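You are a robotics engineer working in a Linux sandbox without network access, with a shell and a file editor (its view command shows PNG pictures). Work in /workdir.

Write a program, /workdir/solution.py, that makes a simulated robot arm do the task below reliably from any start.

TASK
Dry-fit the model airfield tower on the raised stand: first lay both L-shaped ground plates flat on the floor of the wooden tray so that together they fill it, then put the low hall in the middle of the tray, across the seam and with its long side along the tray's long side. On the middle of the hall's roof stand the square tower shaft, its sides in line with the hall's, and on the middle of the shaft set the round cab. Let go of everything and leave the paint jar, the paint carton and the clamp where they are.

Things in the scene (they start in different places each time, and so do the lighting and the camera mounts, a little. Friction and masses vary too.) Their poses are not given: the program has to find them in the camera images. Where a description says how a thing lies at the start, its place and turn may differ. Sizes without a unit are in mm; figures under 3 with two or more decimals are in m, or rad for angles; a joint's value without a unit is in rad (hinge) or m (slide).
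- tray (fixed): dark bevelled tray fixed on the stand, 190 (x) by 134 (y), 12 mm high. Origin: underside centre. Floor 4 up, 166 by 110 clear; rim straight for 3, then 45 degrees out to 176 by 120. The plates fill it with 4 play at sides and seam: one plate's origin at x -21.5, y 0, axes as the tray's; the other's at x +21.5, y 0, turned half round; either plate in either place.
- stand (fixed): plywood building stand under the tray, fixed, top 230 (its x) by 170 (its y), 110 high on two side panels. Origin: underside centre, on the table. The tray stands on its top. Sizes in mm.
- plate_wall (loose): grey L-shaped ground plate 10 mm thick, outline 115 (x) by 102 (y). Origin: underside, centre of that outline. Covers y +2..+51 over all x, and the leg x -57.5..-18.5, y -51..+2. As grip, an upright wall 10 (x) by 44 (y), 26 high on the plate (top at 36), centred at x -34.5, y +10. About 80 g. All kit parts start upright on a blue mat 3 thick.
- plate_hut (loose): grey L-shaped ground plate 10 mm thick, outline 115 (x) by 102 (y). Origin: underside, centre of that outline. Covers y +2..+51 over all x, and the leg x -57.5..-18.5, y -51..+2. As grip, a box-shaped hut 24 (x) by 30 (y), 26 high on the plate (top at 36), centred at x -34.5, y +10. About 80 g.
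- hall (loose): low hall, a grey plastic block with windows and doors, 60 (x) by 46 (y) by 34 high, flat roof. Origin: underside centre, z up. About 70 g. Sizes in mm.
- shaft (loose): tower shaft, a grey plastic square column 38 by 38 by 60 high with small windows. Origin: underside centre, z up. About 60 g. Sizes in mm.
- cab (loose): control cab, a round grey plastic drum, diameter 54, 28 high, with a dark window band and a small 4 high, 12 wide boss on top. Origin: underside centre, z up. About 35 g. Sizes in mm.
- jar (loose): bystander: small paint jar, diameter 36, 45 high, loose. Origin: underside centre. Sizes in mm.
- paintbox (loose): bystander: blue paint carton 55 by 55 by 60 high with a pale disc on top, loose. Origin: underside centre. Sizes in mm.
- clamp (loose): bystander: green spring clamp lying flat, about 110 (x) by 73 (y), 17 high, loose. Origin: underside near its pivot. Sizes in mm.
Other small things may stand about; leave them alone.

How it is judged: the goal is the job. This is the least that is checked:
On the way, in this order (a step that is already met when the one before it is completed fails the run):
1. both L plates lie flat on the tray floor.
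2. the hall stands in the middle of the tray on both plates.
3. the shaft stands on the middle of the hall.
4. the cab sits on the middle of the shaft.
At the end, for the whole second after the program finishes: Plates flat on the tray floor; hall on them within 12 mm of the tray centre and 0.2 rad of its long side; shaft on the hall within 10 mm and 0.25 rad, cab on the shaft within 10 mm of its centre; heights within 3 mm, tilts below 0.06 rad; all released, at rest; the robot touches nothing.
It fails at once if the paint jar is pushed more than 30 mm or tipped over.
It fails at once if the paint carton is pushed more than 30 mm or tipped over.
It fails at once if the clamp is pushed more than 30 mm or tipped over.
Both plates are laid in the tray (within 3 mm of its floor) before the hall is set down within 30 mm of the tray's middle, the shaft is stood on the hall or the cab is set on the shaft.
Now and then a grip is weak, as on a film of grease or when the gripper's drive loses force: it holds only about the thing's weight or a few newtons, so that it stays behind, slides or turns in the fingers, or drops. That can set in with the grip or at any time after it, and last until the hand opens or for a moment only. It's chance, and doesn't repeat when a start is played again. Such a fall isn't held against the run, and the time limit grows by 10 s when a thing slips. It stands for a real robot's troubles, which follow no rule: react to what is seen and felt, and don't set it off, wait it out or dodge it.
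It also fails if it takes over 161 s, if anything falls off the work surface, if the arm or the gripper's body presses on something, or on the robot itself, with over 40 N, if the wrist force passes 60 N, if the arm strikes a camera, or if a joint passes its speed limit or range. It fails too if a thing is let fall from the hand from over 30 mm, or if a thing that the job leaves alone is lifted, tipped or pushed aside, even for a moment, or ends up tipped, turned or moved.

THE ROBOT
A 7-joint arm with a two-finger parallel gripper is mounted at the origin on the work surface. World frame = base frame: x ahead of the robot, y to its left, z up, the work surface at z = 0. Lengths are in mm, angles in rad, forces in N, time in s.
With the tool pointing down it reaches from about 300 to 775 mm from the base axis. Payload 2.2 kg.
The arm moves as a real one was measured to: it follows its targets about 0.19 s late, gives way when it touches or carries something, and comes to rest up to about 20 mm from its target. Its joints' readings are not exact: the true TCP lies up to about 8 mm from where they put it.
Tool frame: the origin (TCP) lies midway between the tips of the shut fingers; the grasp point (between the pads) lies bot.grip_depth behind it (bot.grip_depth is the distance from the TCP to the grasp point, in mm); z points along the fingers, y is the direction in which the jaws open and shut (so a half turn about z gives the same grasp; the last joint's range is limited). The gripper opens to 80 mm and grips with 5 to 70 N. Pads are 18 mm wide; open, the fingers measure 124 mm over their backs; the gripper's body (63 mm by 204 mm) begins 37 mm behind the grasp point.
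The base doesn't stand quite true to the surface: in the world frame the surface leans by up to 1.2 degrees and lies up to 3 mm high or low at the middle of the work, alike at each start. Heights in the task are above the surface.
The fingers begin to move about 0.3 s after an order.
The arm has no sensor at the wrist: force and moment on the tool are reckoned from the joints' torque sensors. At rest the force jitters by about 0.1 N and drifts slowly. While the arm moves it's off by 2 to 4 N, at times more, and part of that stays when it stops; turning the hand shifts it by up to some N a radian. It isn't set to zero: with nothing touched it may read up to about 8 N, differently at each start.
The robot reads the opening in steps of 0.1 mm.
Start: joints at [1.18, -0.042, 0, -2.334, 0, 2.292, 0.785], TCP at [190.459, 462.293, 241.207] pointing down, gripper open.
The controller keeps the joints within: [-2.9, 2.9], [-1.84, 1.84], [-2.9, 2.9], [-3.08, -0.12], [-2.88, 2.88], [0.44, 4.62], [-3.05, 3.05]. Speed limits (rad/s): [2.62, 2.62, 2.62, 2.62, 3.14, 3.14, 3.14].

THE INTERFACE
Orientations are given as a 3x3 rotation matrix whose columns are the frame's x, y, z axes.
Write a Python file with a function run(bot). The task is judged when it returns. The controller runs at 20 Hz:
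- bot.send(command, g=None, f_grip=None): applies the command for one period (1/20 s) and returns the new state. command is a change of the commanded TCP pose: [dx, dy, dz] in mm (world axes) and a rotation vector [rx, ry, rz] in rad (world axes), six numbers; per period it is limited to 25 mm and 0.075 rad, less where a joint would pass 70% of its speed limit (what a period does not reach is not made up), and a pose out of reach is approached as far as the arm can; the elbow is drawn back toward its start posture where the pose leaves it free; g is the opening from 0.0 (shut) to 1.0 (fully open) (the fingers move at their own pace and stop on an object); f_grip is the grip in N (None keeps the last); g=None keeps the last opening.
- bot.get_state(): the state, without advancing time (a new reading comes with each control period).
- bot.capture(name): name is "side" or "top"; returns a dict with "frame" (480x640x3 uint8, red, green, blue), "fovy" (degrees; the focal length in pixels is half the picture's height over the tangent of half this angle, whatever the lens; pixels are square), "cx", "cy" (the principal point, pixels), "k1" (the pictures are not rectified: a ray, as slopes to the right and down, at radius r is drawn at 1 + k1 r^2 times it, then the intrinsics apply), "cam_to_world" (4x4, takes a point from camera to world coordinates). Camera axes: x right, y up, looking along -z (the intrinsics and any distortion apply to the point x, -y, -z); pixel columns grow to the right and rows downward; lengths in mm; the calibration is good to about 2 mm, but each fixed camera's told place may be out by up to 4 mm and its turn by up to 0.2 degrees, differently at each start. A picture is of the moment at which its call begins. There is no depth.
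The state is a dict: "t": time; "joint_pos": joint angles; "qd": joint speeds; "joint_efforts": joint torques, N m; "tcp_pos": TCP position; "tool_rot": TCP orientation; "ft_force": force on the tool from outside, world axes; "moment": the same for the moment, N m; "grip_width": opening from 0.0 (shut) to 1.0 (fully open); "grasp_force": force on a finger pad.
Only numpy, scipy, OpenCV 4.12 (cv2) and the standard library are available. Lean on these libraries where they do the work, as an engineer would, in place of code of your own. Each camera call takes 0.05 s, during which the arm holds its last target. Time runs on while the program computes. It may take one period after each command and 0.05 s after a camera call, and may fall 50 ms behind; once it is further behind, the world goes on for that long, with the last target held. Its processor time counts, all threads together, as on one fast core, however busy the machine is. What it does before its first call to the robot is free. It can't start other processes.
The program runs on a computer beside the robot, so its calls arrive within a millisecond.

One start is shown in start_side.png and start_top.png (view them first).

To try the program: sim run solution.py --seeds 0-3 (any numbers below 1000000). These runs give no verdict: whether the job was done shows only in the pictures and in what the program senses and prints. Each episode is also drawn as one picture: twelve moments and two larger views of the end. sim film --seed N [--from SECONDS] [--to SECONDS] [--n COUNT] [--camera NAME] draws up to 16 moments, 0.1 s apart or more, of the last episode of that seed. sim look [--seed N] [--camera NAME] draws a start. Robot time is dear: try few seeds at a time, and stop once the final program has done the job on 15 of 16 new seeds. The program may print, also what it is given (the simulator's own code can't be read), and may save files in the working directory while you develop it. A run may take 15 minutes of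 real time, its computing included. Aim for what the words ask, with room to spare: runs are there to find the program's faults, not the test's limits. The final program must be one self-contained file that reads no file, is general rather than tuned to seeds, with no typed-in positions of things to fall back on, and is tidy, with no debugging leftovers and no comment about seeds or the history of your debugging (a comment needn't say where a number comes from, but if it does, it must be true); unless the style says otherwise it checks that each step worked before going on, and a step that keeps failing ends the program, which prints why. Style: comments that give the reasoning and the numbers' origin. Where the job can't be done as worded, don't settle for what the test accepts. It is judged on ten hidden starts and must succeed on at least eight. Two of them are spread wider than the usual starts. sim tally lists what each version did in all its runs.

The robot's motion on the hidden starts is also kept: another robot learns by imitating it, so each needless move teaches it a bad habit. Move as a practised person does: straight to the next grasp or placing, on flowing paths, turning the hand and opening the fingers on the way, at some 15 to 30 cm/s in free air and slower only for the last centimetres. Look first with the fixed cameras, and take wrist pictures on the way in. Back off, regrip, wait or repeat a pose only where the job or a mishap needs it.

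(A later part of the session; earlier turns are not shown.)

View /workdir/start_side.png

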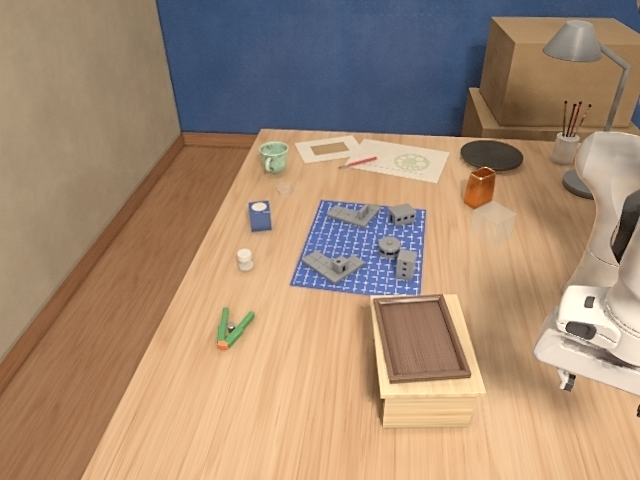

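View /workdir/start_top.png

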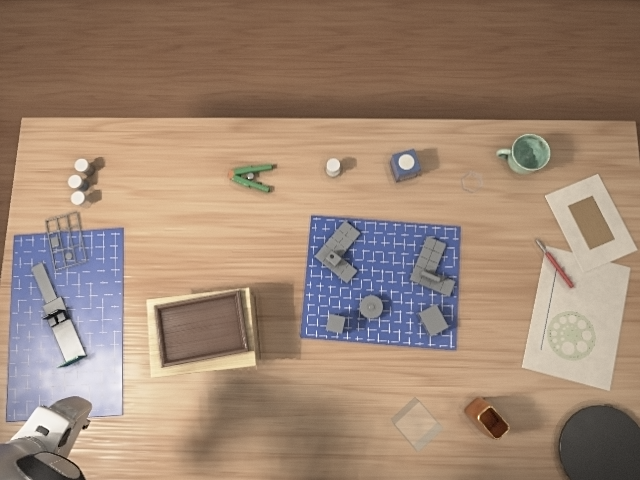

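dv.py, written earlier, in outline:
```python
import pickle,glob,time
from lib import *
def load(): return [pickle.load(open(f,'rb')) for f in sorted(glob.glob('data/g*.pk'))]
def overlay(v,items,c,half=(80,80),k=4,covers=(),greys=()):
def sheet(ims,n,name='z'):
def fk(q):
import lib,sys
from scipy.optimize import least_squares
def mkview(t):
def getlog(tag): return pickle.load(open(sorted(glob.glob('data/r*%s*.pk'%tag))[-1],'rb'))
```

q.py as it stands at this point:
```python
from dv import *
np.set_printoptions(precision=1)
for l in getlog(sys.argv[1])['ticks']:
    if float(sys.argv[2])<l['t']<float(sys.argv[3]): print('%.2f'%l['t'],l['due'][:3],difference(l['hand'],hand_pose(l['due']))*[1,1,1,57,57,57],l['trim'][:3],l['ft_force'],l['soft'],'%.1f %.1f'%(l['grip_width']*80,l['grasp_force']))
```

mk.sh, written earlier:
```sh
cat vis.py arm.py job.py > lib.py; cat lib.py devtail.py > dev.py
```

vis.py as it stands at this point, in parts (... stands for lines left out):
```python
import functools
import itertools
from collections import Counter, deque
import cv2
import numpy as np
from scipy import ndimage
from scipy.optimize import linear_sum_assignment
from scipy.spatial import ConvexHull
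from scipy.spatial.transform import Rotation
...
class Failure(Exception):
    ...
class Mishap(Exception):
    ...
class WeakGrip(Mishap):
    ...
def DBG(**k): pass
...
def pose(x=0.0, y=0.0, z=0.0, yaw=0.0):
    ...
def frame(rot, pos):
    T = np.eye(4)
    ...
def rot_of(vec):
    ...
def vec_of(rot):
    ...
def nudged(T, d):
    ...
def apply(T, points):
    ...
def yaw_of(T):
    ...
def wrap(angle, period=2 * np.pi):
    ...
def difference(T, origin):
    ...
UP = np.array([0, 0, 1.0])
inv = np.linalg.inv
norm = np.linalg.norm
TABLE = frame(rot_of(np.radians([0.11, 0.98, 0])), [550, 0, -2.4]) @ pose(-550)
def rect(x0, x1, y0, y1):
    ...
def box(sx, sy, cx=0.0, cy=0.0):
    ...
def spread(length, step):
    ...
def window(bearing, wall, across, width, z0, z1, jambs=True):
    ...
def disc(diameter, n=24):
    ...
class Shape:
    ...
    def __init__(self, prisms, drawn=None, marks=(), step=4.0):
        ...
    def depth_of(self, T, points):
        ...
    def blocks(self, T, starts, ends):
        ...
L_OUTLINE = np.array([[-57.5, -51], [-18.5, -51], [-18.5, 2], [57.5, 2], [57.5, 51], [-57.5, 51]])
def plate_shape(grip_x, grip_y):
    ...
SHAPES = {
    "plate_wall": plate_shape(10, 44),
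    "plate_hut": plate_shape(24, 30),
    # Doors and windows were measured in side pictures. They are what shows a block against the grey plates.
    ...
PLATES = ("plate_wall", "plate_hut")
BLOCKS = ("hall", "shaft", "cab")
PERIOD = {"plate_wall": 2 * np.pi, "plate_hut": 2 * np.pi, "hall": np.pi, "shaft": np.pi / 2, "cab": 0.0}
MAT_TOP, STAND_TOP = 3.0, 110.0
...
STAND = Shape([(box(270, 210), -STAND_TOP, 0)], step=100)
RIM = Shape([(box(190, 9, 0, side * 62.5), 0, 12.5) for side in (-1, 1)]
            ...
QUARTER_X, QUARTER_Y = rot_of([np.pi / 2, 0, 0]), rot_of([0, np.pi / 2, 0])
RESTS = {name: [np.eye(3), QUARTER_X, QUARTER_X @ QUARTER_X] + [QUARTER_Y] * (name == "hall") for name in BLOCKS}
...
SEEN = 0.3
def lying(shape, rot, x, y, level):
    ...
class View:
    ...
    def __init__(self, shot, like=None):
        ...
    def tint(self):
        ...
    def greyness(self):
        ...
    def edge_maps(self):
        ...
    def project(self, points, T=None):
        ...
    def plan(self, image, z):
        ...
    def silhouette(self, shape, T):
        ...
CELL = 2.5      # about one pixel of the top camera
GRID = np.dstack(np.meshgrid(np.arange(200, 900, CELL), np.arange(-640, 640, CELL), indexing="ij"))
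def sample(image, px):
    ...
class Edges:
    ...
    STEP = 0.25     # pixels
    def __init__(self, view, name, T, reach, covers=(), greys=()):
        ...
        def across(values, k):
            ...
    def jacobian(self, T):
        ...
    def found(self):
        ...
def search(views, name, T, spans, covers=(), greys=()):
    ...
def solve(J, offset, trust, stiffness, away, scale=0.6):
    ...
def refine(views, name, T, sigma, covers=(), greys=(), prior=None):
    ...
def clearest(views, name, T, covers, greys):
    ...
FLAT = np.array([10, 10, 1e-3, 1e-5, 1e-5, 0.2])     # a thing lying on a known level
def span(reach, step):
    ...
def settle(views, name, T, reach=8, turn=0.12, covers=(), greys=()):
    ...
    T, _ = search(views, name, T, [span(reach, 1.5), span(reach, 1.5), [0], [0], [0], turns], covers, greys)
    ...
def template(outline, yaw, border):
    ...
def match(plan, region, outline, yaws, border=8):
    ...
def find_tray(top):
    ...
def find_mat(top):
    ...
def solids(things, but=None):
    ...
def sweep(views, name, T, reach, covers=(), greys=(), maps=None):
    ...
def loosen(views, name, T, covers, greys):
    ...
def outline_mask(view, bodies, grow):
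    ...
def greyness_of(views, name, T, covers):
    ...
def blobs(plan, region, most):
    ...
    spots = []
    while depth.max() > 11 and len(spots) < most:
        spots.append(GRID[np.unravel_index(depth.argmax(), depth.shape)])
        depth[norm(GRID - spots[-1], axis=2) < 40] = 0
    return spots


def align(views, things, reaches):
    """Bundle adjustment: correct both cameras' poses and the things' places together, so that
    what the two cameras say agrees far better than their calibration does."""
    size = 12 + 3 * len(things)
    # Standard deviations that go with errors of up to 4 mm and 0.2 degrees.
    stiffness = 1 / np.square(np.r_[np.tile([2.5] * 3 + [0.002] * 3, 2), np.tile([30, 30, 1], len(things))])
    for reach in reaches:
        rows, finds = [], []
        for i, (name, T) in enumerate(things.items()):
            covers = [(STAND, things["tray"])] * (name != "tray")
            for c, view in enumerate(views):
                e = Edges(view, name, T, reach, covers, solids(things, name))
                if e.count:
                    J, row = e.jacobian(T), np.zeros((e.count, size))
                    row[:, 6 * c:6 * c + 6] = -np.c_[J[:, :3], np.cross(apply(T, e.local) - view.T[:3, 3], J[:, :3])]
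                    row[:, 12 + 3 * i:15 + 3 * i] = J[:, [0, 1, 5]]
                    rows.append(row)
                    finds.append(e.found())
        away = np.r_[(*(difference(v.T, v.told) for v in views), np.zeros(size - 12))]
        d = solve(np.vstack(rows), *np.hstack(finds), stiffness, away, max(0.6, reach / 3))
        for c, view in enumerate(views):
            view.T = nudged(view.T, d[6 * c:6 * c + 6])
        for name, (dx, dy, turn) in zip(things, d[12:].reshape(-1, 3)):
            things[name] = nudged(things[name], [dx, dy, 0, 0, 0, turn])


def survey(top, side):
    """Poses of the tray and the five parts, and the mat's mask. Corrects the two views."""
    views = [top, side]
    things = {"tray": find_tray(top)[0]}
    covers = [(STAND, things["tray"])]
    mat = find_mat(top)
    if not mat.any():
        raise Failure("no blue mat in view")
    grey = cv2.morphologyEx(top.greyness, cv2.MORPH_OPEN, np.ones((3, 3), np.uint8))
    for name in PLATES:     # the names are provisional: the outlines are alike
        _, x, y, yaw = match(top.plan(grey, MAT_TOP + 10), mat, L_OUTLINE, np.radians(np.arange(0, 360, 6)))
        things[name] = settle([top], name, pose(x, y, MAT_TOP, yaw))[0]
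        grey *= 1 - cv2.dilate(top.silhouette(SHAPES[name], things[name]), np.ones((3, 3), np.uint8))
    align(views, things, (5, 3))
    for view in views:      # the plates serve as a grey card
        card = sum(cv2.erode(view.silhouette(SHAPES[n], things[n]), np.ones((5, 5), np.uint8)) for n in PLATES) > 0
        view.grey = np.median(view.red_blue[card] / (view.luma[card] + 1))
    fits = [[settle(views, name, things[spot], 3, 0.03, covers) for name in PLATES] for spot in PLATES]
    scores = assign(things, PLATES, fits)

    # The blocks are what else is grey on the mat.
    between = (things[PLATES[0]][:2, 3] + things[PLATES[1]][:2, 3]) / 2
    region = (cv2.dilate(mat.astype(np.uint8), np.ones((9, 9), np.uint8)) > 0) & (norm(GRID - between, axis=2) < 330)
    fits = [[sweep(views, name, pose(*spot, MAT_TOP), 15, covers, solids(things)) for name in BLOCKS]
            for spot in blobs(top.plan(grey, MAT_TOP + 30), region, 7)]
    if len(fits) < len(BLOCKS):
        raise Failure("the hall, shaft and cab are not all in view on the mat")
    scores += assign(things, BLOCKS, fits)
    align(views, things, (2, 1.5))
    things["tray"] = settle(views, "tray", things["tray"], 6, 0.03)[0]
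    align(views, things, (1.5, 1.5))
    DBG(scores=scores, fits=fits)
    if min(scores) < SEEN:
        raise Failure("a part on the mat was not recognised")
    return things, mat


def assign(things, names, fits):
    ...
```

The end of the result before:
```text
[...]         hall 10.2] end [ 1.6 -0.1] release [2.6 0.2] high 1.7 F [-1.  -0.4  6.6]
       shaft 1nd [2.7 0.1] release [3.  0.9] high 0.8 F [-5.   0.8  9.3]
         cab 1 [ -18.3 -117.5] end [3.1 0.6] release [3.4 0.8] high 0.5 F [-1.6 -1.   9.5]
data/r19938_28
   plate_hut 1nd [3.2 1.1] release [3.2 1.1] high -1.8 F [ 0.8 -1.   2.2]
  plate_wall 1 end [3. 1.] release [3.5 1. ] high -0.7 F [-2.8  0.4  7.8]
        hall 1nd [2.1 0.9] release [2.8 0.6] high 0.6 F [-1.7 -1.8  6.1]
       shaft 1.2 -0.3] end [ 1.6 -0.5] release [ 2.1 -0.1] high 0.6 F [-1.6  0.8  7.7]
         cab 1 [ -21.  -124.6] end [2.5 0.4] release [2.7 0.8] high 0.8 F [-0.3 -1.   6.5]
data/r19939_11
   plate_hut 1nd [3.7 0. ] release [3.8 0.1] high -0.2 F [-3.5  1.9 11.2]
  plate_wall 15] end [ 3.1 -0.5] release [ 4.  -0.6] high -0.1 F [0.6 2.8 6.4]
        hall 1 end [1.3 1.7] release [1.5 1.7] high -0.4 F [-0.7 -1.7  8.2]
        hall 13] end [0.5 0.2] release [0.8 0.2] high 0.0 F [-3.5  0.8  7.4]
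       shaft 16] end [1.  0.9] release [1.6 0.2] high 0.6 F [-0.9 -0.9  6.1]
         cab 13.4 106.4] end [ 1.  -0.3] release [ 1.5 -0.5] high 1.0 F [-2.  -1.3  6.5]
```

```bash
cd /workdir && python3 - <<'E'
from dv import *
L=getlog('19938_285')
F=[f for f in L['fits'] if f[0]<25]
tray=L['views'][0][7]['tray']; print(tray[:3,3])
ims=[]
for f in F:
    v=mkview(f[2]); im=overlay(v,[(f[1],f[3]),('tray',tray)],tray[:3,3],(62,50),4,[(ALL[a],b) for a,b in f[4][:-1]]); cv2.putText(im,'%.1f %s'%f[:2],(4,16),0,.55,(0,255,0),2); ims.append(im)
sheet(ims,4)
E
python3 q.py 19938_285 9.8 11.8 | cut -c1-130
```

View /workdir/pics/z.png

```text
[518.48 212.65 110.  ]
9.83 [542.5 270.7 148.3] [ 0.4 -0.5  0.2 -0.4  0.2 -0.1] [ 3.9  1.1 -4.4] [ 0.2  3.5 -2.7] True 23.8 9.9
9.88 [542.4 270.7 148.1] [ 0.5 -0.6  0.2 -0.4  0.2 -0. ] [ 3.9  1.1 -4.4] [-0.4  3.4 -3.1] True 23.8 9.9
9.93 [542.4 270.7 147.7] [ 0.5 -0.7  0.2 -0.5  0.3 -0. ] [ 3.9  1.1 -4.4] [-0.4  4.  -2.8] True 23.8 9.9
9.98 [542.3 270.7 147.2] [ 0.4 -0.7  0.3 -0.5  0.3 -0.1] [ 3.9  1.1 -4.4] [-0.2  4.1 -2.1] True 23.8 9.9
10.03 [542.2 270.6 146.4] [ 0.3 -0.6  0.3 -0.5  0.3 -0.1] [ 3.9  1.1 -4.4] [-0.2  3.6 -1.7] True 23.8 9.9
10.08 [542.1 270.6 145.3] [ 0.2 -0.3  0.1 -0.6  0.4 -0.2] [ 3.9  1.1 -4.4] [ 0.2  3.4 -1.3] True 23.8 9.9
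10.13 [541.9 270.5 144. ] [ 0.3  0.1 -0.4 -0.6  0.4 -0.2] [ 3.9  1.1 -4.4] [ 0.   3.3 -0.5] True 23.8 9.9
10.18 [541.8 270.4 142.5] [ 0.4  0.4 -1.  -0.5  0.4 -0.1] [ 3.9  1.1 -4.4] [ 0.   2.9 -0.8] True 23.8 9.9
10.23 [541.6 270.3 141. ] [ 0.6  0.6 -1.6 -0.5  0.5 -0. ] [ 3.9  1.1 -4.4] [-0.   2.4 -1. ] True 23.8 9.9
10.28 [541.4 270.2 139.4] [ 0.8  0.6 -2.3 -0.5  0.5  0. ] [ 3.9  1.1 -4.4] [ 0.4  2.5 -0.6] True 23.8 9.9
10.33 [541.2 270.1 137.7] [ 1.1  0.6 -2.5 -0.5  0.4  0. ] [ 3.9  1.1 -4.4] [-0.6  2.2  0.3] True 23.8 9.9
10.38 [541.  270.  136.2] [ 1.7  0.6 -2.1 -0.5  0.4 -0. ] [ 3.9  1.1 -4.4] [-0.5  2.4  0.2] True 23.8 9.9
10.43 [540.8 269.9 134.7] [ 2.2  0.6 -1.1 -0.4  0.3 -0.1] [ 3.9  1.1 -4.4] [-0.3  3.   0.4] True 23.8 9.9
10.48 [540.6 269.8 133.4] [ 2.5  0.7  0.2 -0.4  0.3 -0.2] [ 3.9  1.1 -4.4] [-0.6  2.8  0.1] True 23.8 9.9
10.53 [540.5 269.7 132.4] [ 2.8  0.9  1.2 -0.4  0.2 -0.2] [ 3.9  1.1 -4.4] [-0.7  2.8  0.1] True 23.8 9.9
10.58 [540.4 269.7 131.5] [ 3.   1.   1.9 -0.4  0.2 -0.2] [ 3.9  1.1 -4.4] [-0.3  2.4  0.1] True 23.8 9.9
10.63 [540.3 269.7 131. ] [ 3.1  1.   2.4 -0.4  0.2 -0.1] [ 3.9  1.1 -4.4] [-0.2  2.4  0.2] True 23.8 9.9
10.68 [540.3 269.6 130.6] [ 3.2  1.1  2.7 -0.4  0.2 -0.1] [ 3.9  1.1 -4.4] [-0.2  2.3  0.2] True 23.8 9.9
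10.73 [540.3 269.6 130.4] [ 3.2  1.1  2.8 -0.4  0.2 -0.1] [ 3.9  1.1 -4.4] [-0.1  2.3  0.3] True 23.8 9.9
10.83 [540.2 269.6 133.2] [ 3.3  1.1 -0.2 -0.4  0.2 -0.1] [ 3.9  1.1 -4.4] [0.2 2.4 0.4] True 23.8 9.9
10.88 [540.2 269.6 133.2] [ 3.3  1.1 -0.3 -0.4  0.2 -0.1] [ 3.9  1.1 -4.4] [0.3 2.3 0.3] True 23.8 9.9
10.93 [540.2 269.6 133.2] [ 3.2  1.2 -0.3 -0.3  0.2 -0.1] [ 3.9  1.1 -4.4] [0.4 2.5 0.3] True 23.8 9.9
10.98 [540.2 269.6 133.2] [ 3.2  1.2 -0.3 -0.3  0.2 -0.1] [ 3.9  1.1 -4.4] [ 0.6  2.5 -0. ] True 23.8 9.9
11.03 [540.2 269.6 133.2] [ 3.2  1.1 -0.3 -0.3  0.3 -0.1] [ 3.9  1.1 -4.4] [0.4 2.5 0.1] True 23.8 9.9
11.08 [540.2 269.6 133.2] [ 3.2  1.1 -0.3 -0.3  0.3 -0.1] [ 3.9  1.1 -4.4] [ 0.5  2.6 -0. ] True 23.8 9.9
11.13 [540.2 269.6 133.2] [ 3.2  1.1 -0.4 -0.3  0.3 -0.1] [ 3.9  1.1 -4.4] [ 0.5  2.7 -0.7] True 26.0 0.0
11.18 [540.2 269.6 133.2] [ 3.1  1.1 -0.5 -0.3  0.3 -0.1] [ 3.9  1.1 -4.4] [ 0.7  2.7 -0.6] True 29.9 0.0
11.23 [540.2 269.6 133.2] [ 3.1  1.2 -0.6 -0.3  0.3 -0.1] [ 3.7  1.1 -4.4] [ 0.7  2.8 -1. ] False 34.5 0.0
11.28 [540.2 269.6 133.2] [ 3.   1.3 -0.7 -0.4  0.3 -0.1] [ 3.6  1.  -4.4] [ 1.1  2.8 -0.7] False 39.4 0.0
11.33 [540.2 269.6 133.3] [ 2.9  1.4 -0.8 -0.4  0.3 -0.1] [ 3.4  0.9 -4.3] [ 1.   2.5 -1.1] False 44.3 0.0
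11.38 [540.2 269.6 133.7] [ 2.9  1.5 -0.9 -0.3  0.3 -0.1] [ 3.2  0.8 -4.3] [ 1.4  2.7 -1.4] False 47.9 0.0
11.43 [540.2 269.6 134.6] [ 3.1  1.7 -1.1 -0.3  0.2 -0.1] [ 3.   0.7 -4.2] [ 0.7  2.7 -1.5] False 49.1 0.0
11.48 [540.2 269.6 136.4] [ 3.5  2.  -1.4 -0.2  0.1 -0. ] [ 3.   0.7 -4.2] [ 0.2  2.4 -2.9] False 49.6 0.0
11.53 [540.2 269.6 139.4] [ 4.   2.2 -1.7 -0.   0.  -0. ] [ 3.   0.7 -4.2] [-0.4  2.8 -4.8] False 49.7 0.0
11.58 [540.2 269.5 143.6] [ 4.1  2.  -2.1  0.  -0.  -0. ] [ 3.   0.7 -4.2] [-0.7  2.5 -4.4] False 49.8 0.0
11.63 [540.2 269.1 148.8] [ 3.8  1.5 -2.1 -0.   0.  -0.2] [ 3.   0.7 -4.2] [-0.5  2.4 -4.6] False 49.8 0.0
11.68 [540.1 267.9 154.6] [ 3.7  1.  -1.5 -0.   0.1 -0.3] [ 3.   0.7 -4.2] [-1.1  1.6 -3.1] False 49.8 0.0
11.73 [540.  265.7 160.4] [ 4.2  0.6 -0.4 -0.   0.2 -0.4] [ 3.   0.7 -4.2] [-2.3  3.2 -2.6] False 49.8 0.0
11.78 [539.7 262.  165.6] [ 5.2  0.2  1.1  0.1  0.1 -0.5] [ 3.   0.7 -4.2] [-1.2  3.6 -0.7] False 49.8 0.0
```

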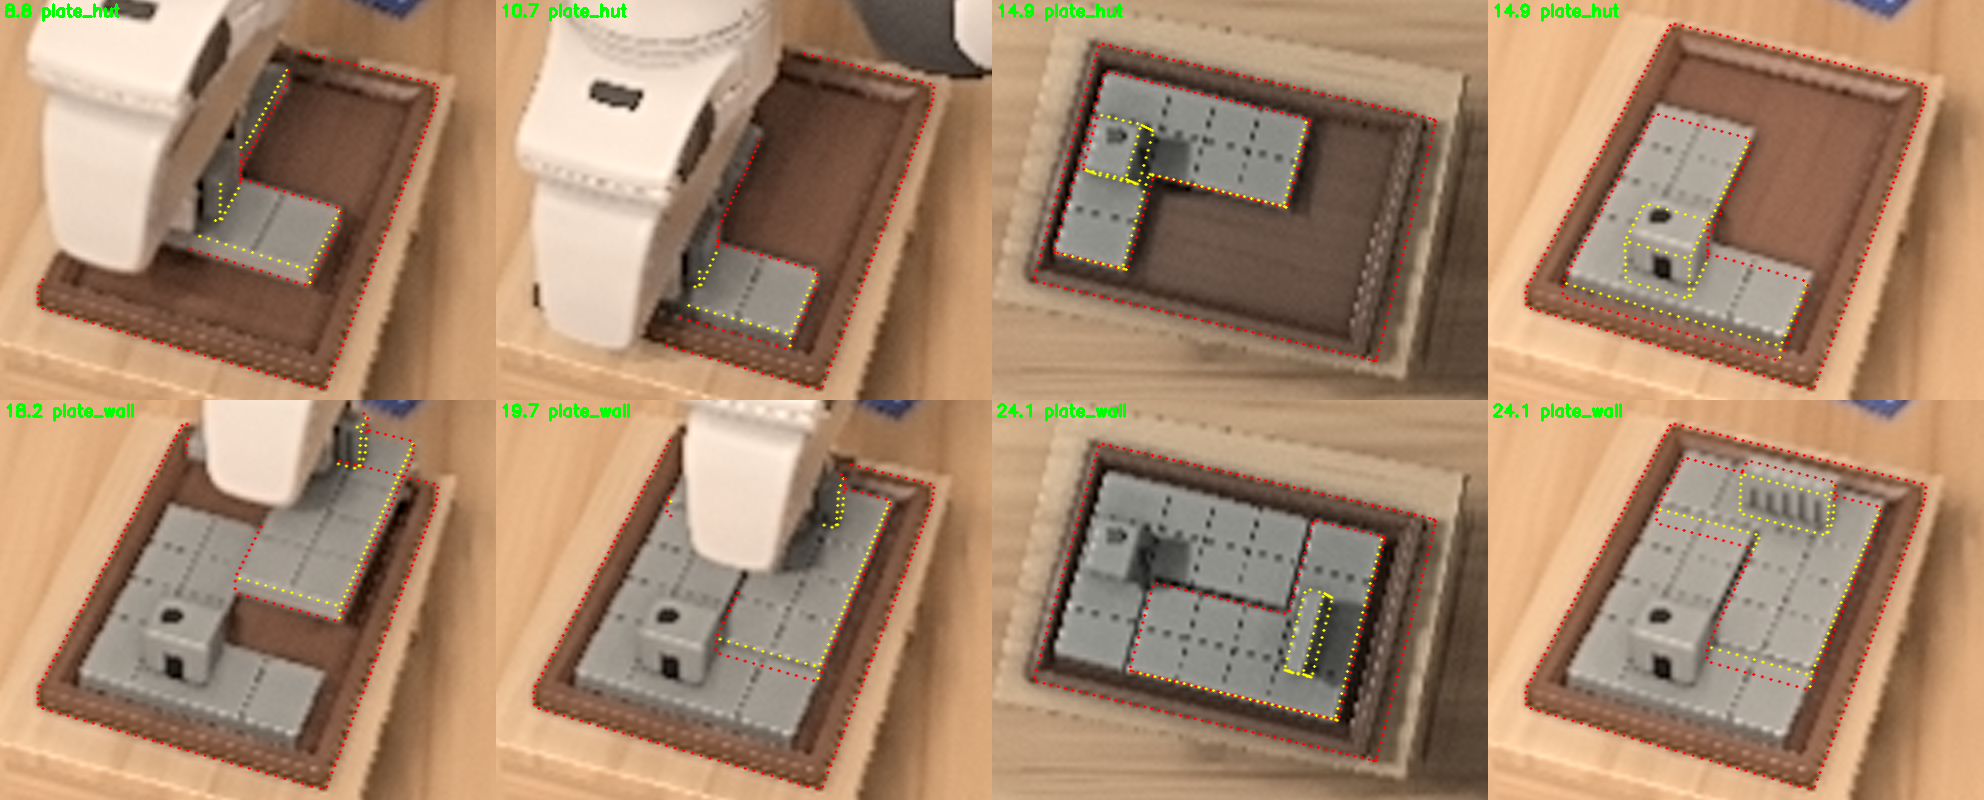

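```bash
cd /workdir && cat > cal.py <<'E'
from dv import *
np.set_printoptions(precision=1,linewidth=250)
_align=lib.align
def notray(views,things,reaches):
    S=lib.Edges
    class E(S):
        def __init__(s,view,name,*a,**k):
            S.__init__(s,view,name,*a,**k)
            if name=='tray' and view is views[0]: s.count=0
    lib.Edges=E; _align(views,things,reaches); lib.Edges=S
R={0:[],1:[]};done=set()
for f in sorted(glob.glob('data/r*.pk'))[5:]:
    L=pickle.load(open(f,'rb')); key=f.split('_')[1]
    if 'shots' not in L or key in done: continue
    F=L['fits']; ts={t for t,n in L.get('notes',[]) if n[0]=='check'}
    P=[(a,b) for a,b in zip(F,F[1:]) if a[0]==b[0] and a[0] in ts and not np.allclose(a[2][1],b[2][1]) and 'plate' in a[1]]
    if not P: continue
    done.add(key); out=[]
    for var,al in enumerate((_align,notray)):
        lib.align=al; first=[View(s) for s in L['shots']]; th,_=survey(*first)
        ds=[]
        for a,b in P:
            n,T=a[1],a[3]; c=[(ALL[x],y) for x,y in a[4]]; g=[(ALL[x],y) for x,y in a[5]]; vs=[mkview(a[2]),mkview(b[2])]
            for v,w in zip(vs,first): v.T=w.T
            if min(Edges(v,n,T,0,c,g).count for v in vs)>60:
                r=[settle([v],n,T,9,.03,c,g)[0] for v in vs]; ds.append(difference(*r)[:2])
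        if ds:
            d=np.mean(ds,0); R[var].append(d)
            tt=[settle([v],'tray',th['tray'],8,.03) for v in first]
            out.append('%s tray top-side %s sc %.2f %.2f'%(d,difference(tt[0][0],tt[1][0])[:2],tt[0][1],tt[1][1]))
    print(f[6:-3],' | '.join(out))
for v in R: print(np.mean(R[v],0),np.std(R[v],0))
E
python3 cal.py
```

```text
16913_43 [-0.6 -0.7] tray top-side [-0.5 -0.1] sc 0.65 0.73 | [-1.9 -0.7] tray top-side [-1.6 -0.2] sc 0.65 0.73
16916_324 [-1.5  1.2] tray top-side [-0.2 -0. ] sc 0.49 0.59 | [-1.9  0.9] tray top-side [-0.7 -0.4] sc 0.50 0.59
17284_925 [-0.2  0.3] tray top-side [-0.1  0.3] sc 0.67 0.68 | [-0.1  1.5] tray top-side [0.  1.2] sc 0.67 0.69
17715_264 [-0.2  0.8] tray top-side [ 0.1 -0.2] sc 0.58 0.64 | [0.4 1.4] tray top-side [0.7 0.5] sc 0.55 0.64
18621_27 [-0.5  0.9] tray top-side [-0.2  0.2] sc 0.55 0.62 | [-1.2  2.3] tray top-side [-0.8  1.8] sc 0.53 0.62
18624_37 [-0.3  0.1] tray top-side [-0.4 -0.2] sc 0.61 0.72 | [-2.5 -2.1] tray top-side [-1.8 -1.8] sc 0.60 0.72
18625_313 [0.9 0.9] tray top-side [-0.  -0.4] sc 0.55 0.60 | [1.  0.2] tray top-side [ 0.  -1.1] sc 0.55 0.60
19146_999 [0.7 0.5] tray top-side [-0.4  0.2] sc 0.57 0.64 | [-0.1  0.5] tray top-side [-1.2  0. ] sc 0.56 0.64
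19151_274 [0.5 1.6] tray top-side [-0.3  0. ] sc 0.66 0.71 | [-0.7  2.1] tray top-side [-1.6  0.6] sc 0.65 0.71
19171_292 [-0.2  1.2] tray top-side [-0.   0.3] sc 0.65 0.64 | [-0.7  2.3] tray top-side [-0.5  1.4] sc 0.65 0.64
19203_198 [-0.7  4.4] tray top-side [ 0.7 -3.2] sc 0.49 0.65 | [ 0.3 -1.4] tray top-side [ 1.1 -6.3] sc 0.48 0.65
19496_50 [0.4 1.2] tray top-side [ 0.3 -0.1] sc 0.43 0.65 | [1.1 1.6] tray top-side [1.1 0.6] sc 0.39 0.65
19497_113 [0.7 0.5] tray top-side [0.3 0.5] sc 0.62 0.69 | [1.4 1.1] tray top-side [1.  0.9] sc 0.62 0.69
19497_940 [0.  1.2] tray top-side [-0.1  0.1] sc 0.65 0.68 | [-0.4  2.4] tray top-side [-0.3 -4.7] sc 0.47 0.49
19916_34 [0.6 0.6] tray top-side [ 0.1 -0.1] sc 0.62 0.70 | [1.  0.9] tray top-side [0.5 0.2] sc 0.61 0.70
19937_228 [-0.1  0.6] tray top-side [ 0.1 -0.2] sc 0.67 0.68 | [ 0.3 -0.1] tray top-side [ 0.4 -0.8] sc 0.67 0.68
19938_285 [0.  5.7] tray top-side [-0.6 -0.8] sc 0.57 0.67 | [-2.6  2.4] tray top-side [-3.2 -4.4] sc 0.56 0.67
[-0.   1.2] [0.6 1.5]
[-0.4  0.9] [1.2 1.3]
```

```bash
cd /workdir && cp vis.py vis_old.py && python3 - <<'E'
def sub(f,a,b):
    s=open(f).read(); assert s.count(a)==1,(f,a,s.count(a)); open(f,'w').write(s.replace(a,b))
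sub('vis.py','def align(views, things, reaches):','def align(views, things, names, reaches):')
sub('vis.py','''correct both cameras' poses and the things' places together, so that
    what the two cameras say agrees far better than their calibration does."""
    size = 12 + 3 * len(things)''','''correct both cameras' poses and the named things' places together, so
    that what the two cameras say agrees far better than their calibration does."""
    size = 12 + 3 * len(names)''')
sub('vis.py','np.tile([30, 30, 1], len(things))','np.tile([30, 30, 1], len(names))')
sub('vis.py','''        for i, (name, T) in enumerate(things.items()):
            covers = [(STAND, things["tray"])] * (name != "tray")
''','''        for i, name in enumerate(names):
            T, covers = things[name], [(STAND, things["tray"])] * (name != "tray")
''')
sub('vis.py','in zip(things, d[12:].reshape(-1, 3))','in zip(names, d[12:].reshape(-1, 3))')
sub('vis.py','align(views, things, (5, 3))','align(views, things, PLATES, (5, 3))')
sub('vis.py','''    align(views, things, (2, 1.5))
    things["tray"] = settle(views, "tray", things["tray"], 6, 0.03)[0]
    align(views, things, (1.5, 1.5))
''','''    align(views, things, PLATES + BLOCKS, (2, 1.5, 1.5))

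    # From above, a glint on the rim or a shadow can shift the tray's outline by 5 mm. So it helps to
    # align the cameras only if they agree on it; otherwise the side camera, which guides the placing, decides.
    from_side, side_score = settle([side], "tray", things["tray"], 15, 0.06)
    from_top, top_score = settle([top], "tray", things["tray"], 6, 0.03)
    DBG(tray=(difference(from_top, from_side)[:2], top_score, side_score))
    things["tray"] = from_side if side_score > top_score - 0.1 else from_top
    if norm((from_top - from_side)[:2, 3]) < 3.5:
        align(views, things, ("tray",) + PLATES + BLOCKS, (2, 1.5, 1.5))
''')
s=open('cal.py').read()
s=s.replace("enumerate((_align,notray))","enumerate((_align,))").replace("R={0:[],1:[]}","R={0:[]}; lib.DBG=lambda tray=None,**k: print(tray[0],'%.2f %.2f'%tray[1:],end=' ') if tray else None")
open('cal.py','w').write(s)
E
sh mk.sh; python3 cal.py; cat > t7.py <<'E'
from dv import *
np.set_printoptions(precision=1)
D=load()+[pickle.load(open(f,'rb')) for f in sorted(glob.glob('old/g*'))]; ims=[]
for k,d in enumerate(D):
    o=[]; lib.DBG=lambda tray=None,scores=None,**k: o.append(tray or scores)
    vs=[View(d[n][0]) for n in ('top','side')]; t=time.time(); th,_=survey(*vs)
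    print(k,o[0][0],'%.2f %.2f'%o[0][1:],'min %.2f'%min(o[1]),'%.2fs'%(time.time()-t),'<<<' if norm(o[0][0])>3.5 else '')
    if norm(o[0][0])>3: ims+=[overlay(v,[('tray',th['tray'])],th['tray'][:3,3],(62,50),4) for v in vs]
sheet(ims,4)
E
python3 t7.py
```

View /workdir/pics/z.png

```text
[-1.6 -1.5] 0.65 0.73 16913_43 [-0.6 -0.7] tray top-side [-0.5 -0.1] sc 0.65 0.73
[-0.8 -0.6] 0.49 0.59 16916_324 [-1.4  1.2] tray top-side [-0.2 -0.1] sc 0.49 0.59
[-0.1  1.1] 0.67 0.69 17284_925 [-0.1  0.4] tray top-side [-0.   0.4] sc 0.67 0.68
[0.6 0.5] 0.55 0.64 17715_264 [-0.3  0.8] tray top-side [-0.  -0.1] sc 0.58 0.64
[-2.  -4.3] 0.58 0.62 18621_27 [-1.   2.1] tray top-side [-0.7  1.5] sc 0.53 0.62
[-1.9 -2.9] 0.61 0.71 18624_37 [-0.3  0.1] tray top-side [-0.5 -0.2] sc 0.61 0.72
[ 0.1 -1.6] 0.55 0.60 18625_313 [0.8 0.9] tray top-side [-0.  -0.4] sc 0.55 0.61
[-1.2 -0.5] 0.56 0.64 19146_999 [0.6 0.5] tray top-side [-0.5  0.2] sc 0.57 0.64
[-1.7  0.8] 0.65 0.71 19151_274 [0.5 1.6] tray top-side [-0.3  0. ] sc 0.65 0.71
[-0.7  1.8] 0.65 0.63 19171_292 [-0.3  1.3] tray top-side [-0.1  0.3] sc 0.65 0.64
[ 1.1 -6.6] 0.48 0.65 19203_198 [ 0.3 -1.7] tray top-side [ 1.1 -6.6] sc 0.48 0.65
[ 1. -0.] 0.39 0.64 19496_50 [0.4 1.2] tray top-side [ 0.4 -0.1] sc 0.42 0.65
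[1.2 0.2] 0.62 0.69 19497_113 [0.8 0.5] tray top-side [0.3 0.5] sc 0.62 0.69
[-0.4  1.4] 0.64 0.68 19497_940 [0.1 1.2] tray top-side [-0.1  0.1] sc 0.65 0.68
[0.5 0.2] 0.61 0.70 19916_34 [0.5 0.6] tray top-side [ 0. -0.] sc 0.62 0.70
[ 0.5 -0.7] 0.67 0.68 19937_228 [-0.1  0.5] tray top-side [ 0.1 -0.2] sc 0.67 0.68
[-3.1 -4.5] 0.56 0.67 19938_285 [-2.5  2.4] tray top-side [-3.1 -4.5] sc 0.56 0.67
[-0.1  0.8] [0.9 0.9]
0 [-3.4 -6.8] 0.54 0.70 min 0.62 1.93s <<<
1 [-4.  -1.4] 0.61 0.69 min 0.63 1.94s <<<
2 [ 2.5 -9. ] 0.48 0.67 min 0.64 1.89s <<<
3 [-6.8  1.9] 0.56 0.65 min 0.59 2.53s <<<
4 [-0.8  0.6] 0.51 0.71 min 0.65 2.15s 
5 [-0.3 -1. ] 0.59 0.66 min 0.67 2.23s 
6 [0.4 0.9] 0.52 0.65 min 0.60 2.73s 
7 [-0.2  1.1] 0.68 0.72 min 0.62 2.17s 
8 [-0.1  0.7] 0.63 0.74 min 0.59 2.17s 
9 [1.1 0.4] 0.54 0.71 min 0.61 2.03s 
10 [-1.2 -0.5] 0.56 0.64 min 0.58 2.03s 
11 [1.6 0.7] 0.64 0.71 min 0.58 2.49s 
12 [ 0.1 -0. ] 0.64 0.74 min 0.61 1.94s 
13 [-0.3  0. ] 0.45 0.54 min 0.57 2.62s 
14 [0.8 0.8] 0.55 0.67 min 0.57 2.69s 
15 [ 0.9 -1.2] 0.59 0.68 min 0.63 2.17s 
16 [-1.7  0.8] 0.65 0.71 min 0.53 2.69s 
17 [-0.7  1.8] 0.65 0.63 min 0.52 2.39s 
18 [-0.9  0.3] 0.68 0.72 min 0.63 2.02s 
19 [-8.4  1. ] 0.50 0.64 min 0.61 2.68s <<<
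20 [ 1.1 -6.6] 0.48 0.65 min 0.61 1.78s <<<
21 [ 0.2 -1.6] 0.65 0.63 min 0.59 2.22s 
22 [ 0.1 -1.1] 0.44 0.72 min 0.61 2.20s 
23 [-1.1 -0.1] 0.58 0.67 min 0.56 2.73s 
24 [-5.5 -7.9] 0.53 0.56 min 0.48 3.08s <<<
25 [0.3 1.1] 0.59 0.69 min 0.63 1.94s 
26 [-7.2 -0.2] 0.50 0.64 min 0.60 2.72s <<<
27 [-0.4  0.1] 0.63 0.68 min 0.58 2.06s 
28 [1.3 1.2] 0.64 0.72 min 0.57 2.48s 
29 [ 0.8 -1.4] 0.60 0.73 min 0.58 1.97s 
30 [0.8 1.2] 0.60 0.71 min 0.53 2.58s 
31 [-0.1  1.5] 0.60 0.71 min 0.63 2.19s 
32 [-1.6 -1.4] 0.65 0.73 min 0.62 2.02s 
33 [ 1.1 -0.7] 0.66 0.67 min 0.54 2.53s 
34 [-0.8 -0.8] 0.49 0.59 min 0.57 2.54s 
35 [-0.  1.] 0.67 0.69 min 0.64 2.11s 
36 [-2.  -2.9] 0.61 0.71 min 0.59 1.95s <<<
37 [0.6 0.5] 0.55 0.64 min 0.54 2.57s 
38 [-2.  -4.3] 0.58 0.62 min 0.52 2.59s <<<
39 [ 0.  -1.3] 0.55 0.60 min 0.48 2.73s
```

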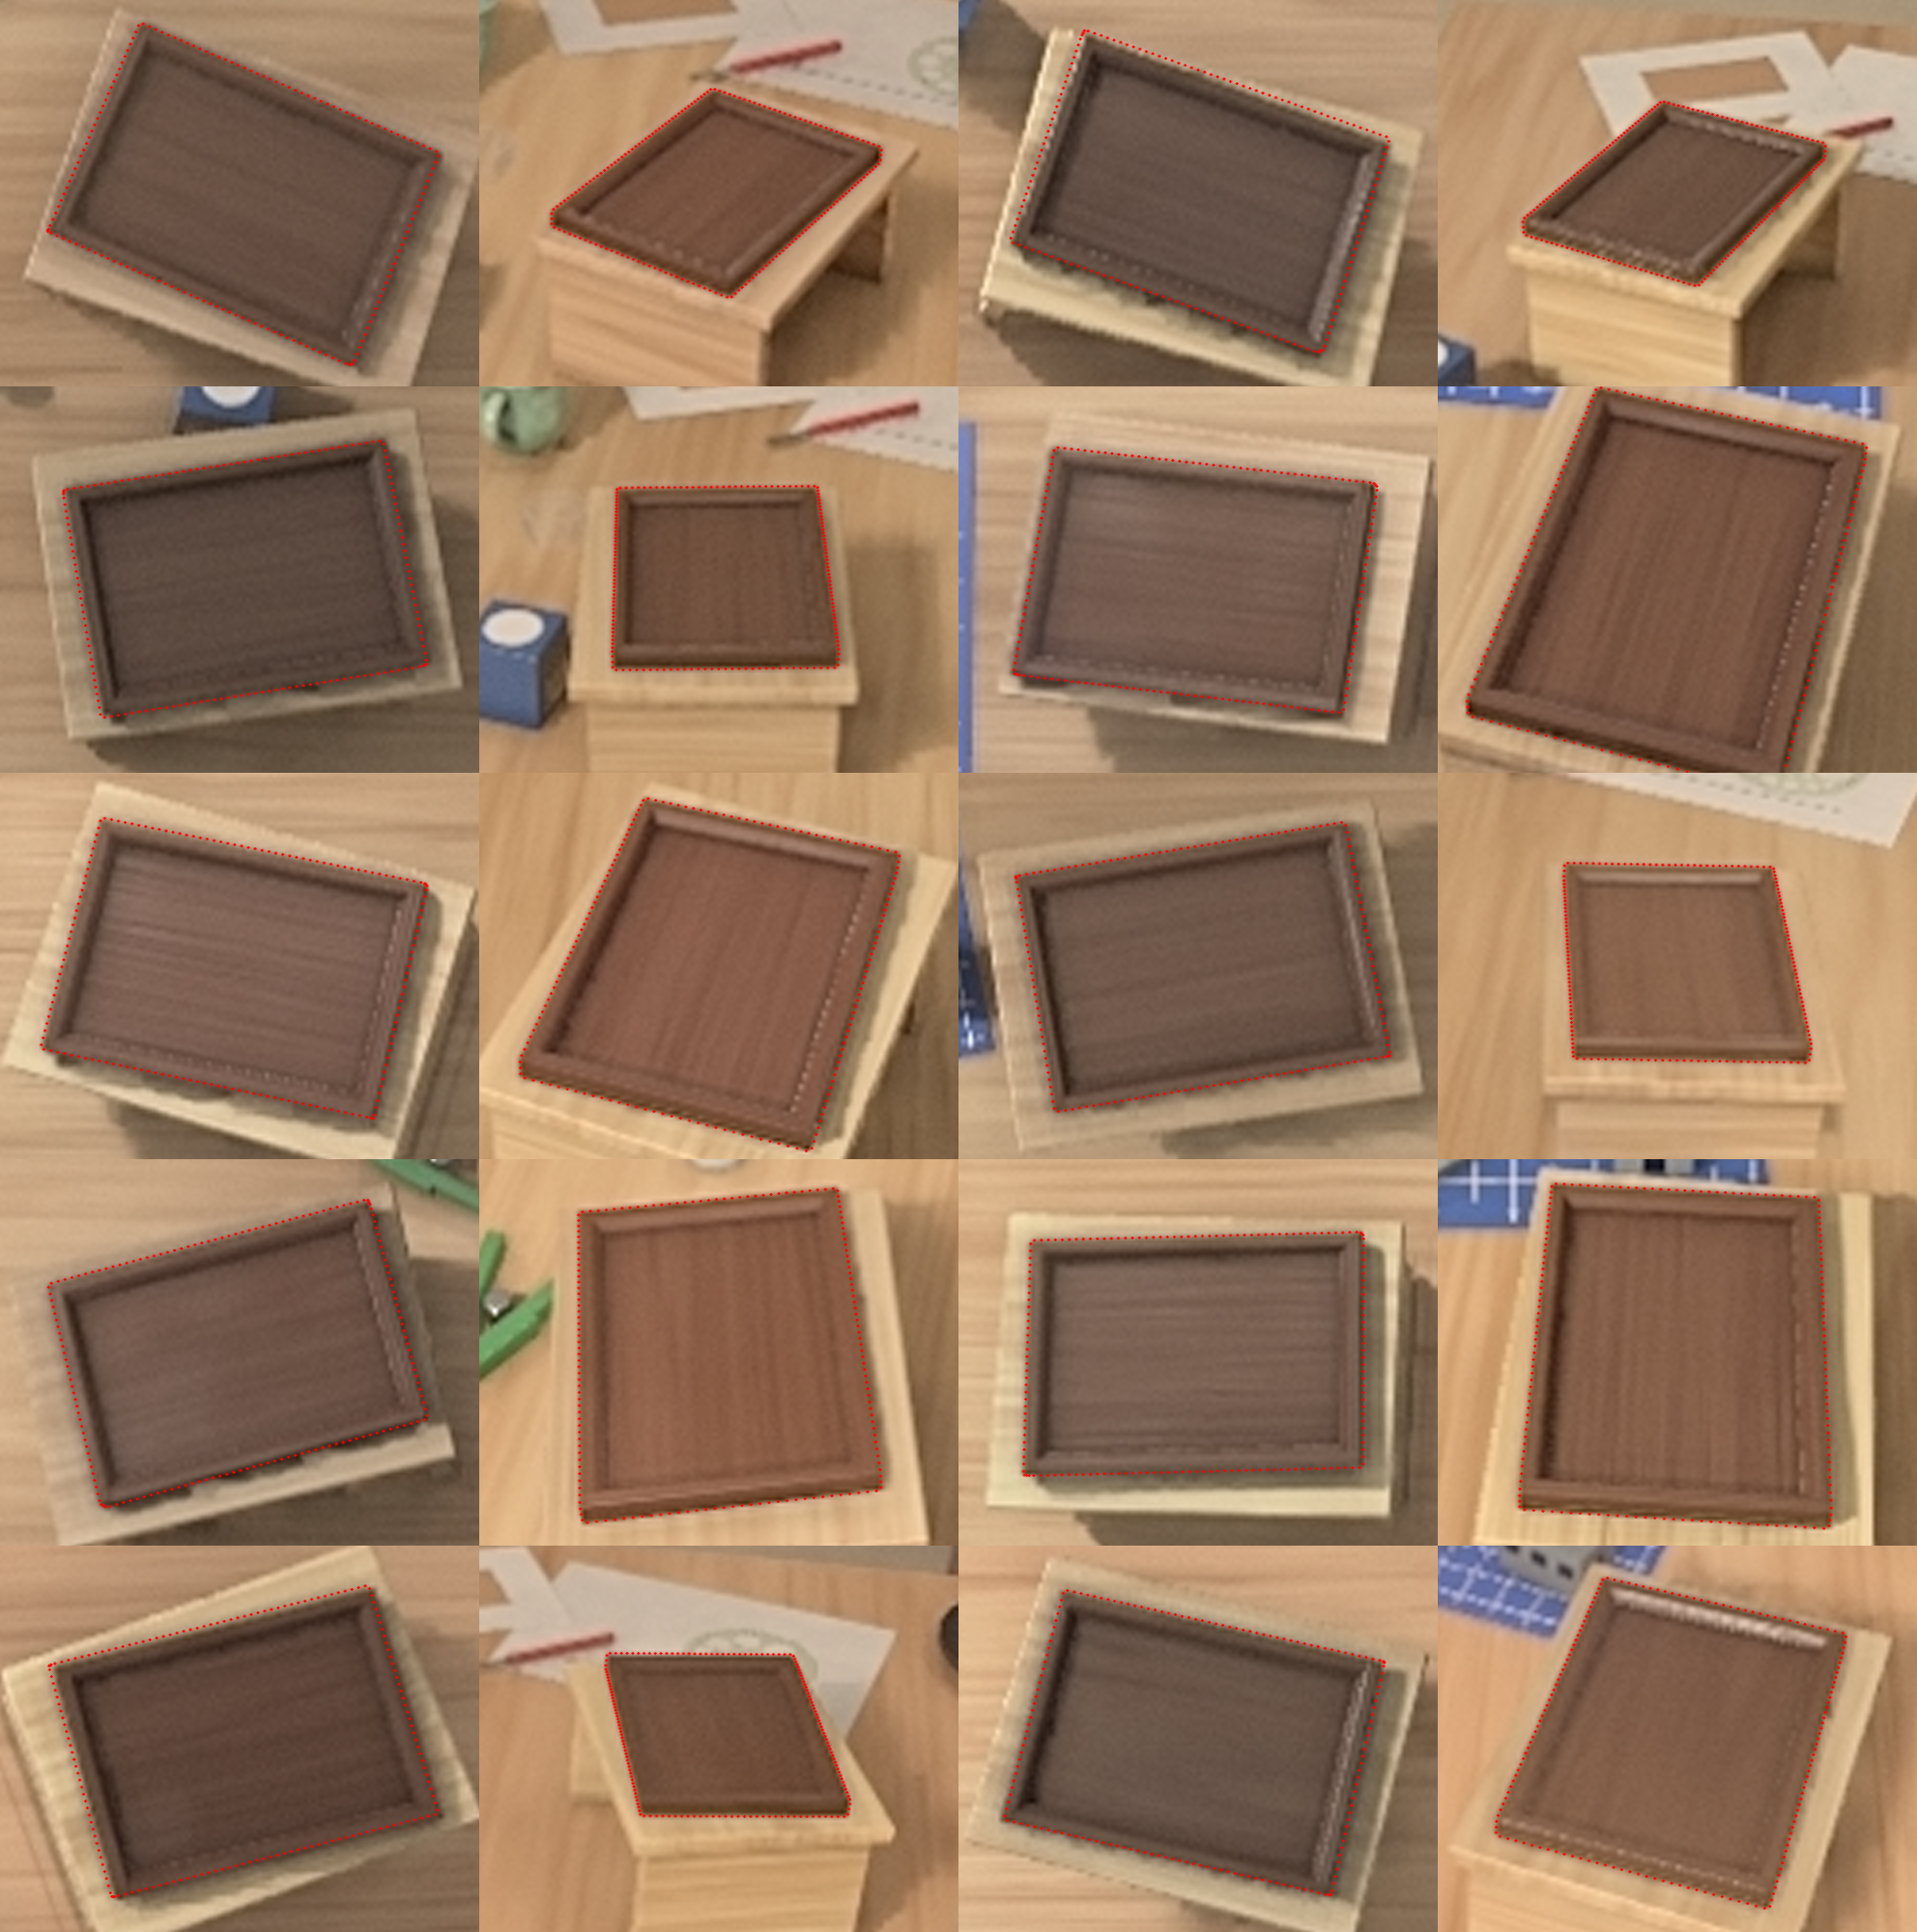

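```bash
cd /workdir && sed 's/< 3.5:$/< 35:/' lib.py > lib2.py && diff lib.py lib2.py; cp lib.py lib_keep.py; cp lib2.py lib.py; python3 cal.py | cut -c1-100; cp lib_keep.py lib.py
```

```text
580c580
<     if norm((from_top - from_side)[:2, 3]) < 3.5:
---
>     if norm((from_top - from_side)[:2, 3]) < 35:
[-1.6 -1.5] 0.65 0.73 16913_43 [-0.6 -0.7] tray top-side [-0.5 -0.1] sc 0.65 0.73
[-0.8 -0.6] 0.49 0.59 16916_324 [-1.4  1.2] tray top-side [-0.2 -0.1] sc 0.49 0.59
[-0.1  1.1] 0.67 0.69 17284_925 [-0.1  0.4] tray top-side [-0.   0.4] sc 0.67 0.68
[0.6 0.5] 0.55 0.64 17715_264 [-0.3  0.8] tray top-side [-0.  -0.1] sc 0.58 0.64
[-2.  -4.3] 0.58 0.62 18621_27 [-0.5  0.9] tray top-side [-0.2  0.2] sc 0.55 0.62
[-1.9 -2.9] 0.61 0.71 18624_37 [-0.3  0.1] tray top-side [-0.5 -0.2] sc 0.61 0.72
[ 0.1 -1.6] 0.55 0.60 18625_313 [0.8 0.9] tray top-side [-0.  -0.4] sc 0.55 0.61
[-1.2 -0.5] 0.56 0.64 19146_999 [0.6 0.5] tray top-side [-0.5  0.2] sc 0.57 0.64
[-1.7  0.8] 0.65 0.71 19151_274 [0.5 1.6] tray top-side [-0.3  0. ] sc 0.65 0.71
[-0.7  1.8] 0.65 0.63 19171_292 [-0.3  1.3] tray top-side [-0.1  0.3] sc 0.65 0.64
[ 1.1 -6.6] 0.48 0.65 19203_198 [ 0.3 -1.1] tray top-side [ 0.9 -6.2] sc 0.49 0.65
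[ 1. -0.] 0.39 0.64 19496_50 [0.4 1.2] tray top-side [ 0.4 -0.1] sc 0.42 0.65
[1.2 0.2] 0.62 0.69 19497_113 [0.8 0.5] tray top-side [0.3 0.5] sc 0.62 0.69
[-0.4  1.4] 0.64 0.68 19497_940 [0.1 1.2] tray top-side [-0.1  0.1] sc 0.65 0.68
[0.5 0.2] 0.61 0.70 19916_34 [0.5 0.6] tray top-side [ 0. -0.] sc 0.62 0.70
[ 0.5 -0.7] 0.67 0.68 19937_228 [-0.1  0.5] tray top-side [ 0.1 -0.2] sc 0.67 0.68
[-3.1 -4.5] 0.56 0.67 19938_285 [-0.9  0.7] tray top-side [-1.7 -6.6] sc 0.55 0.67
[-0.   0.6] [0.6 0.7]
```

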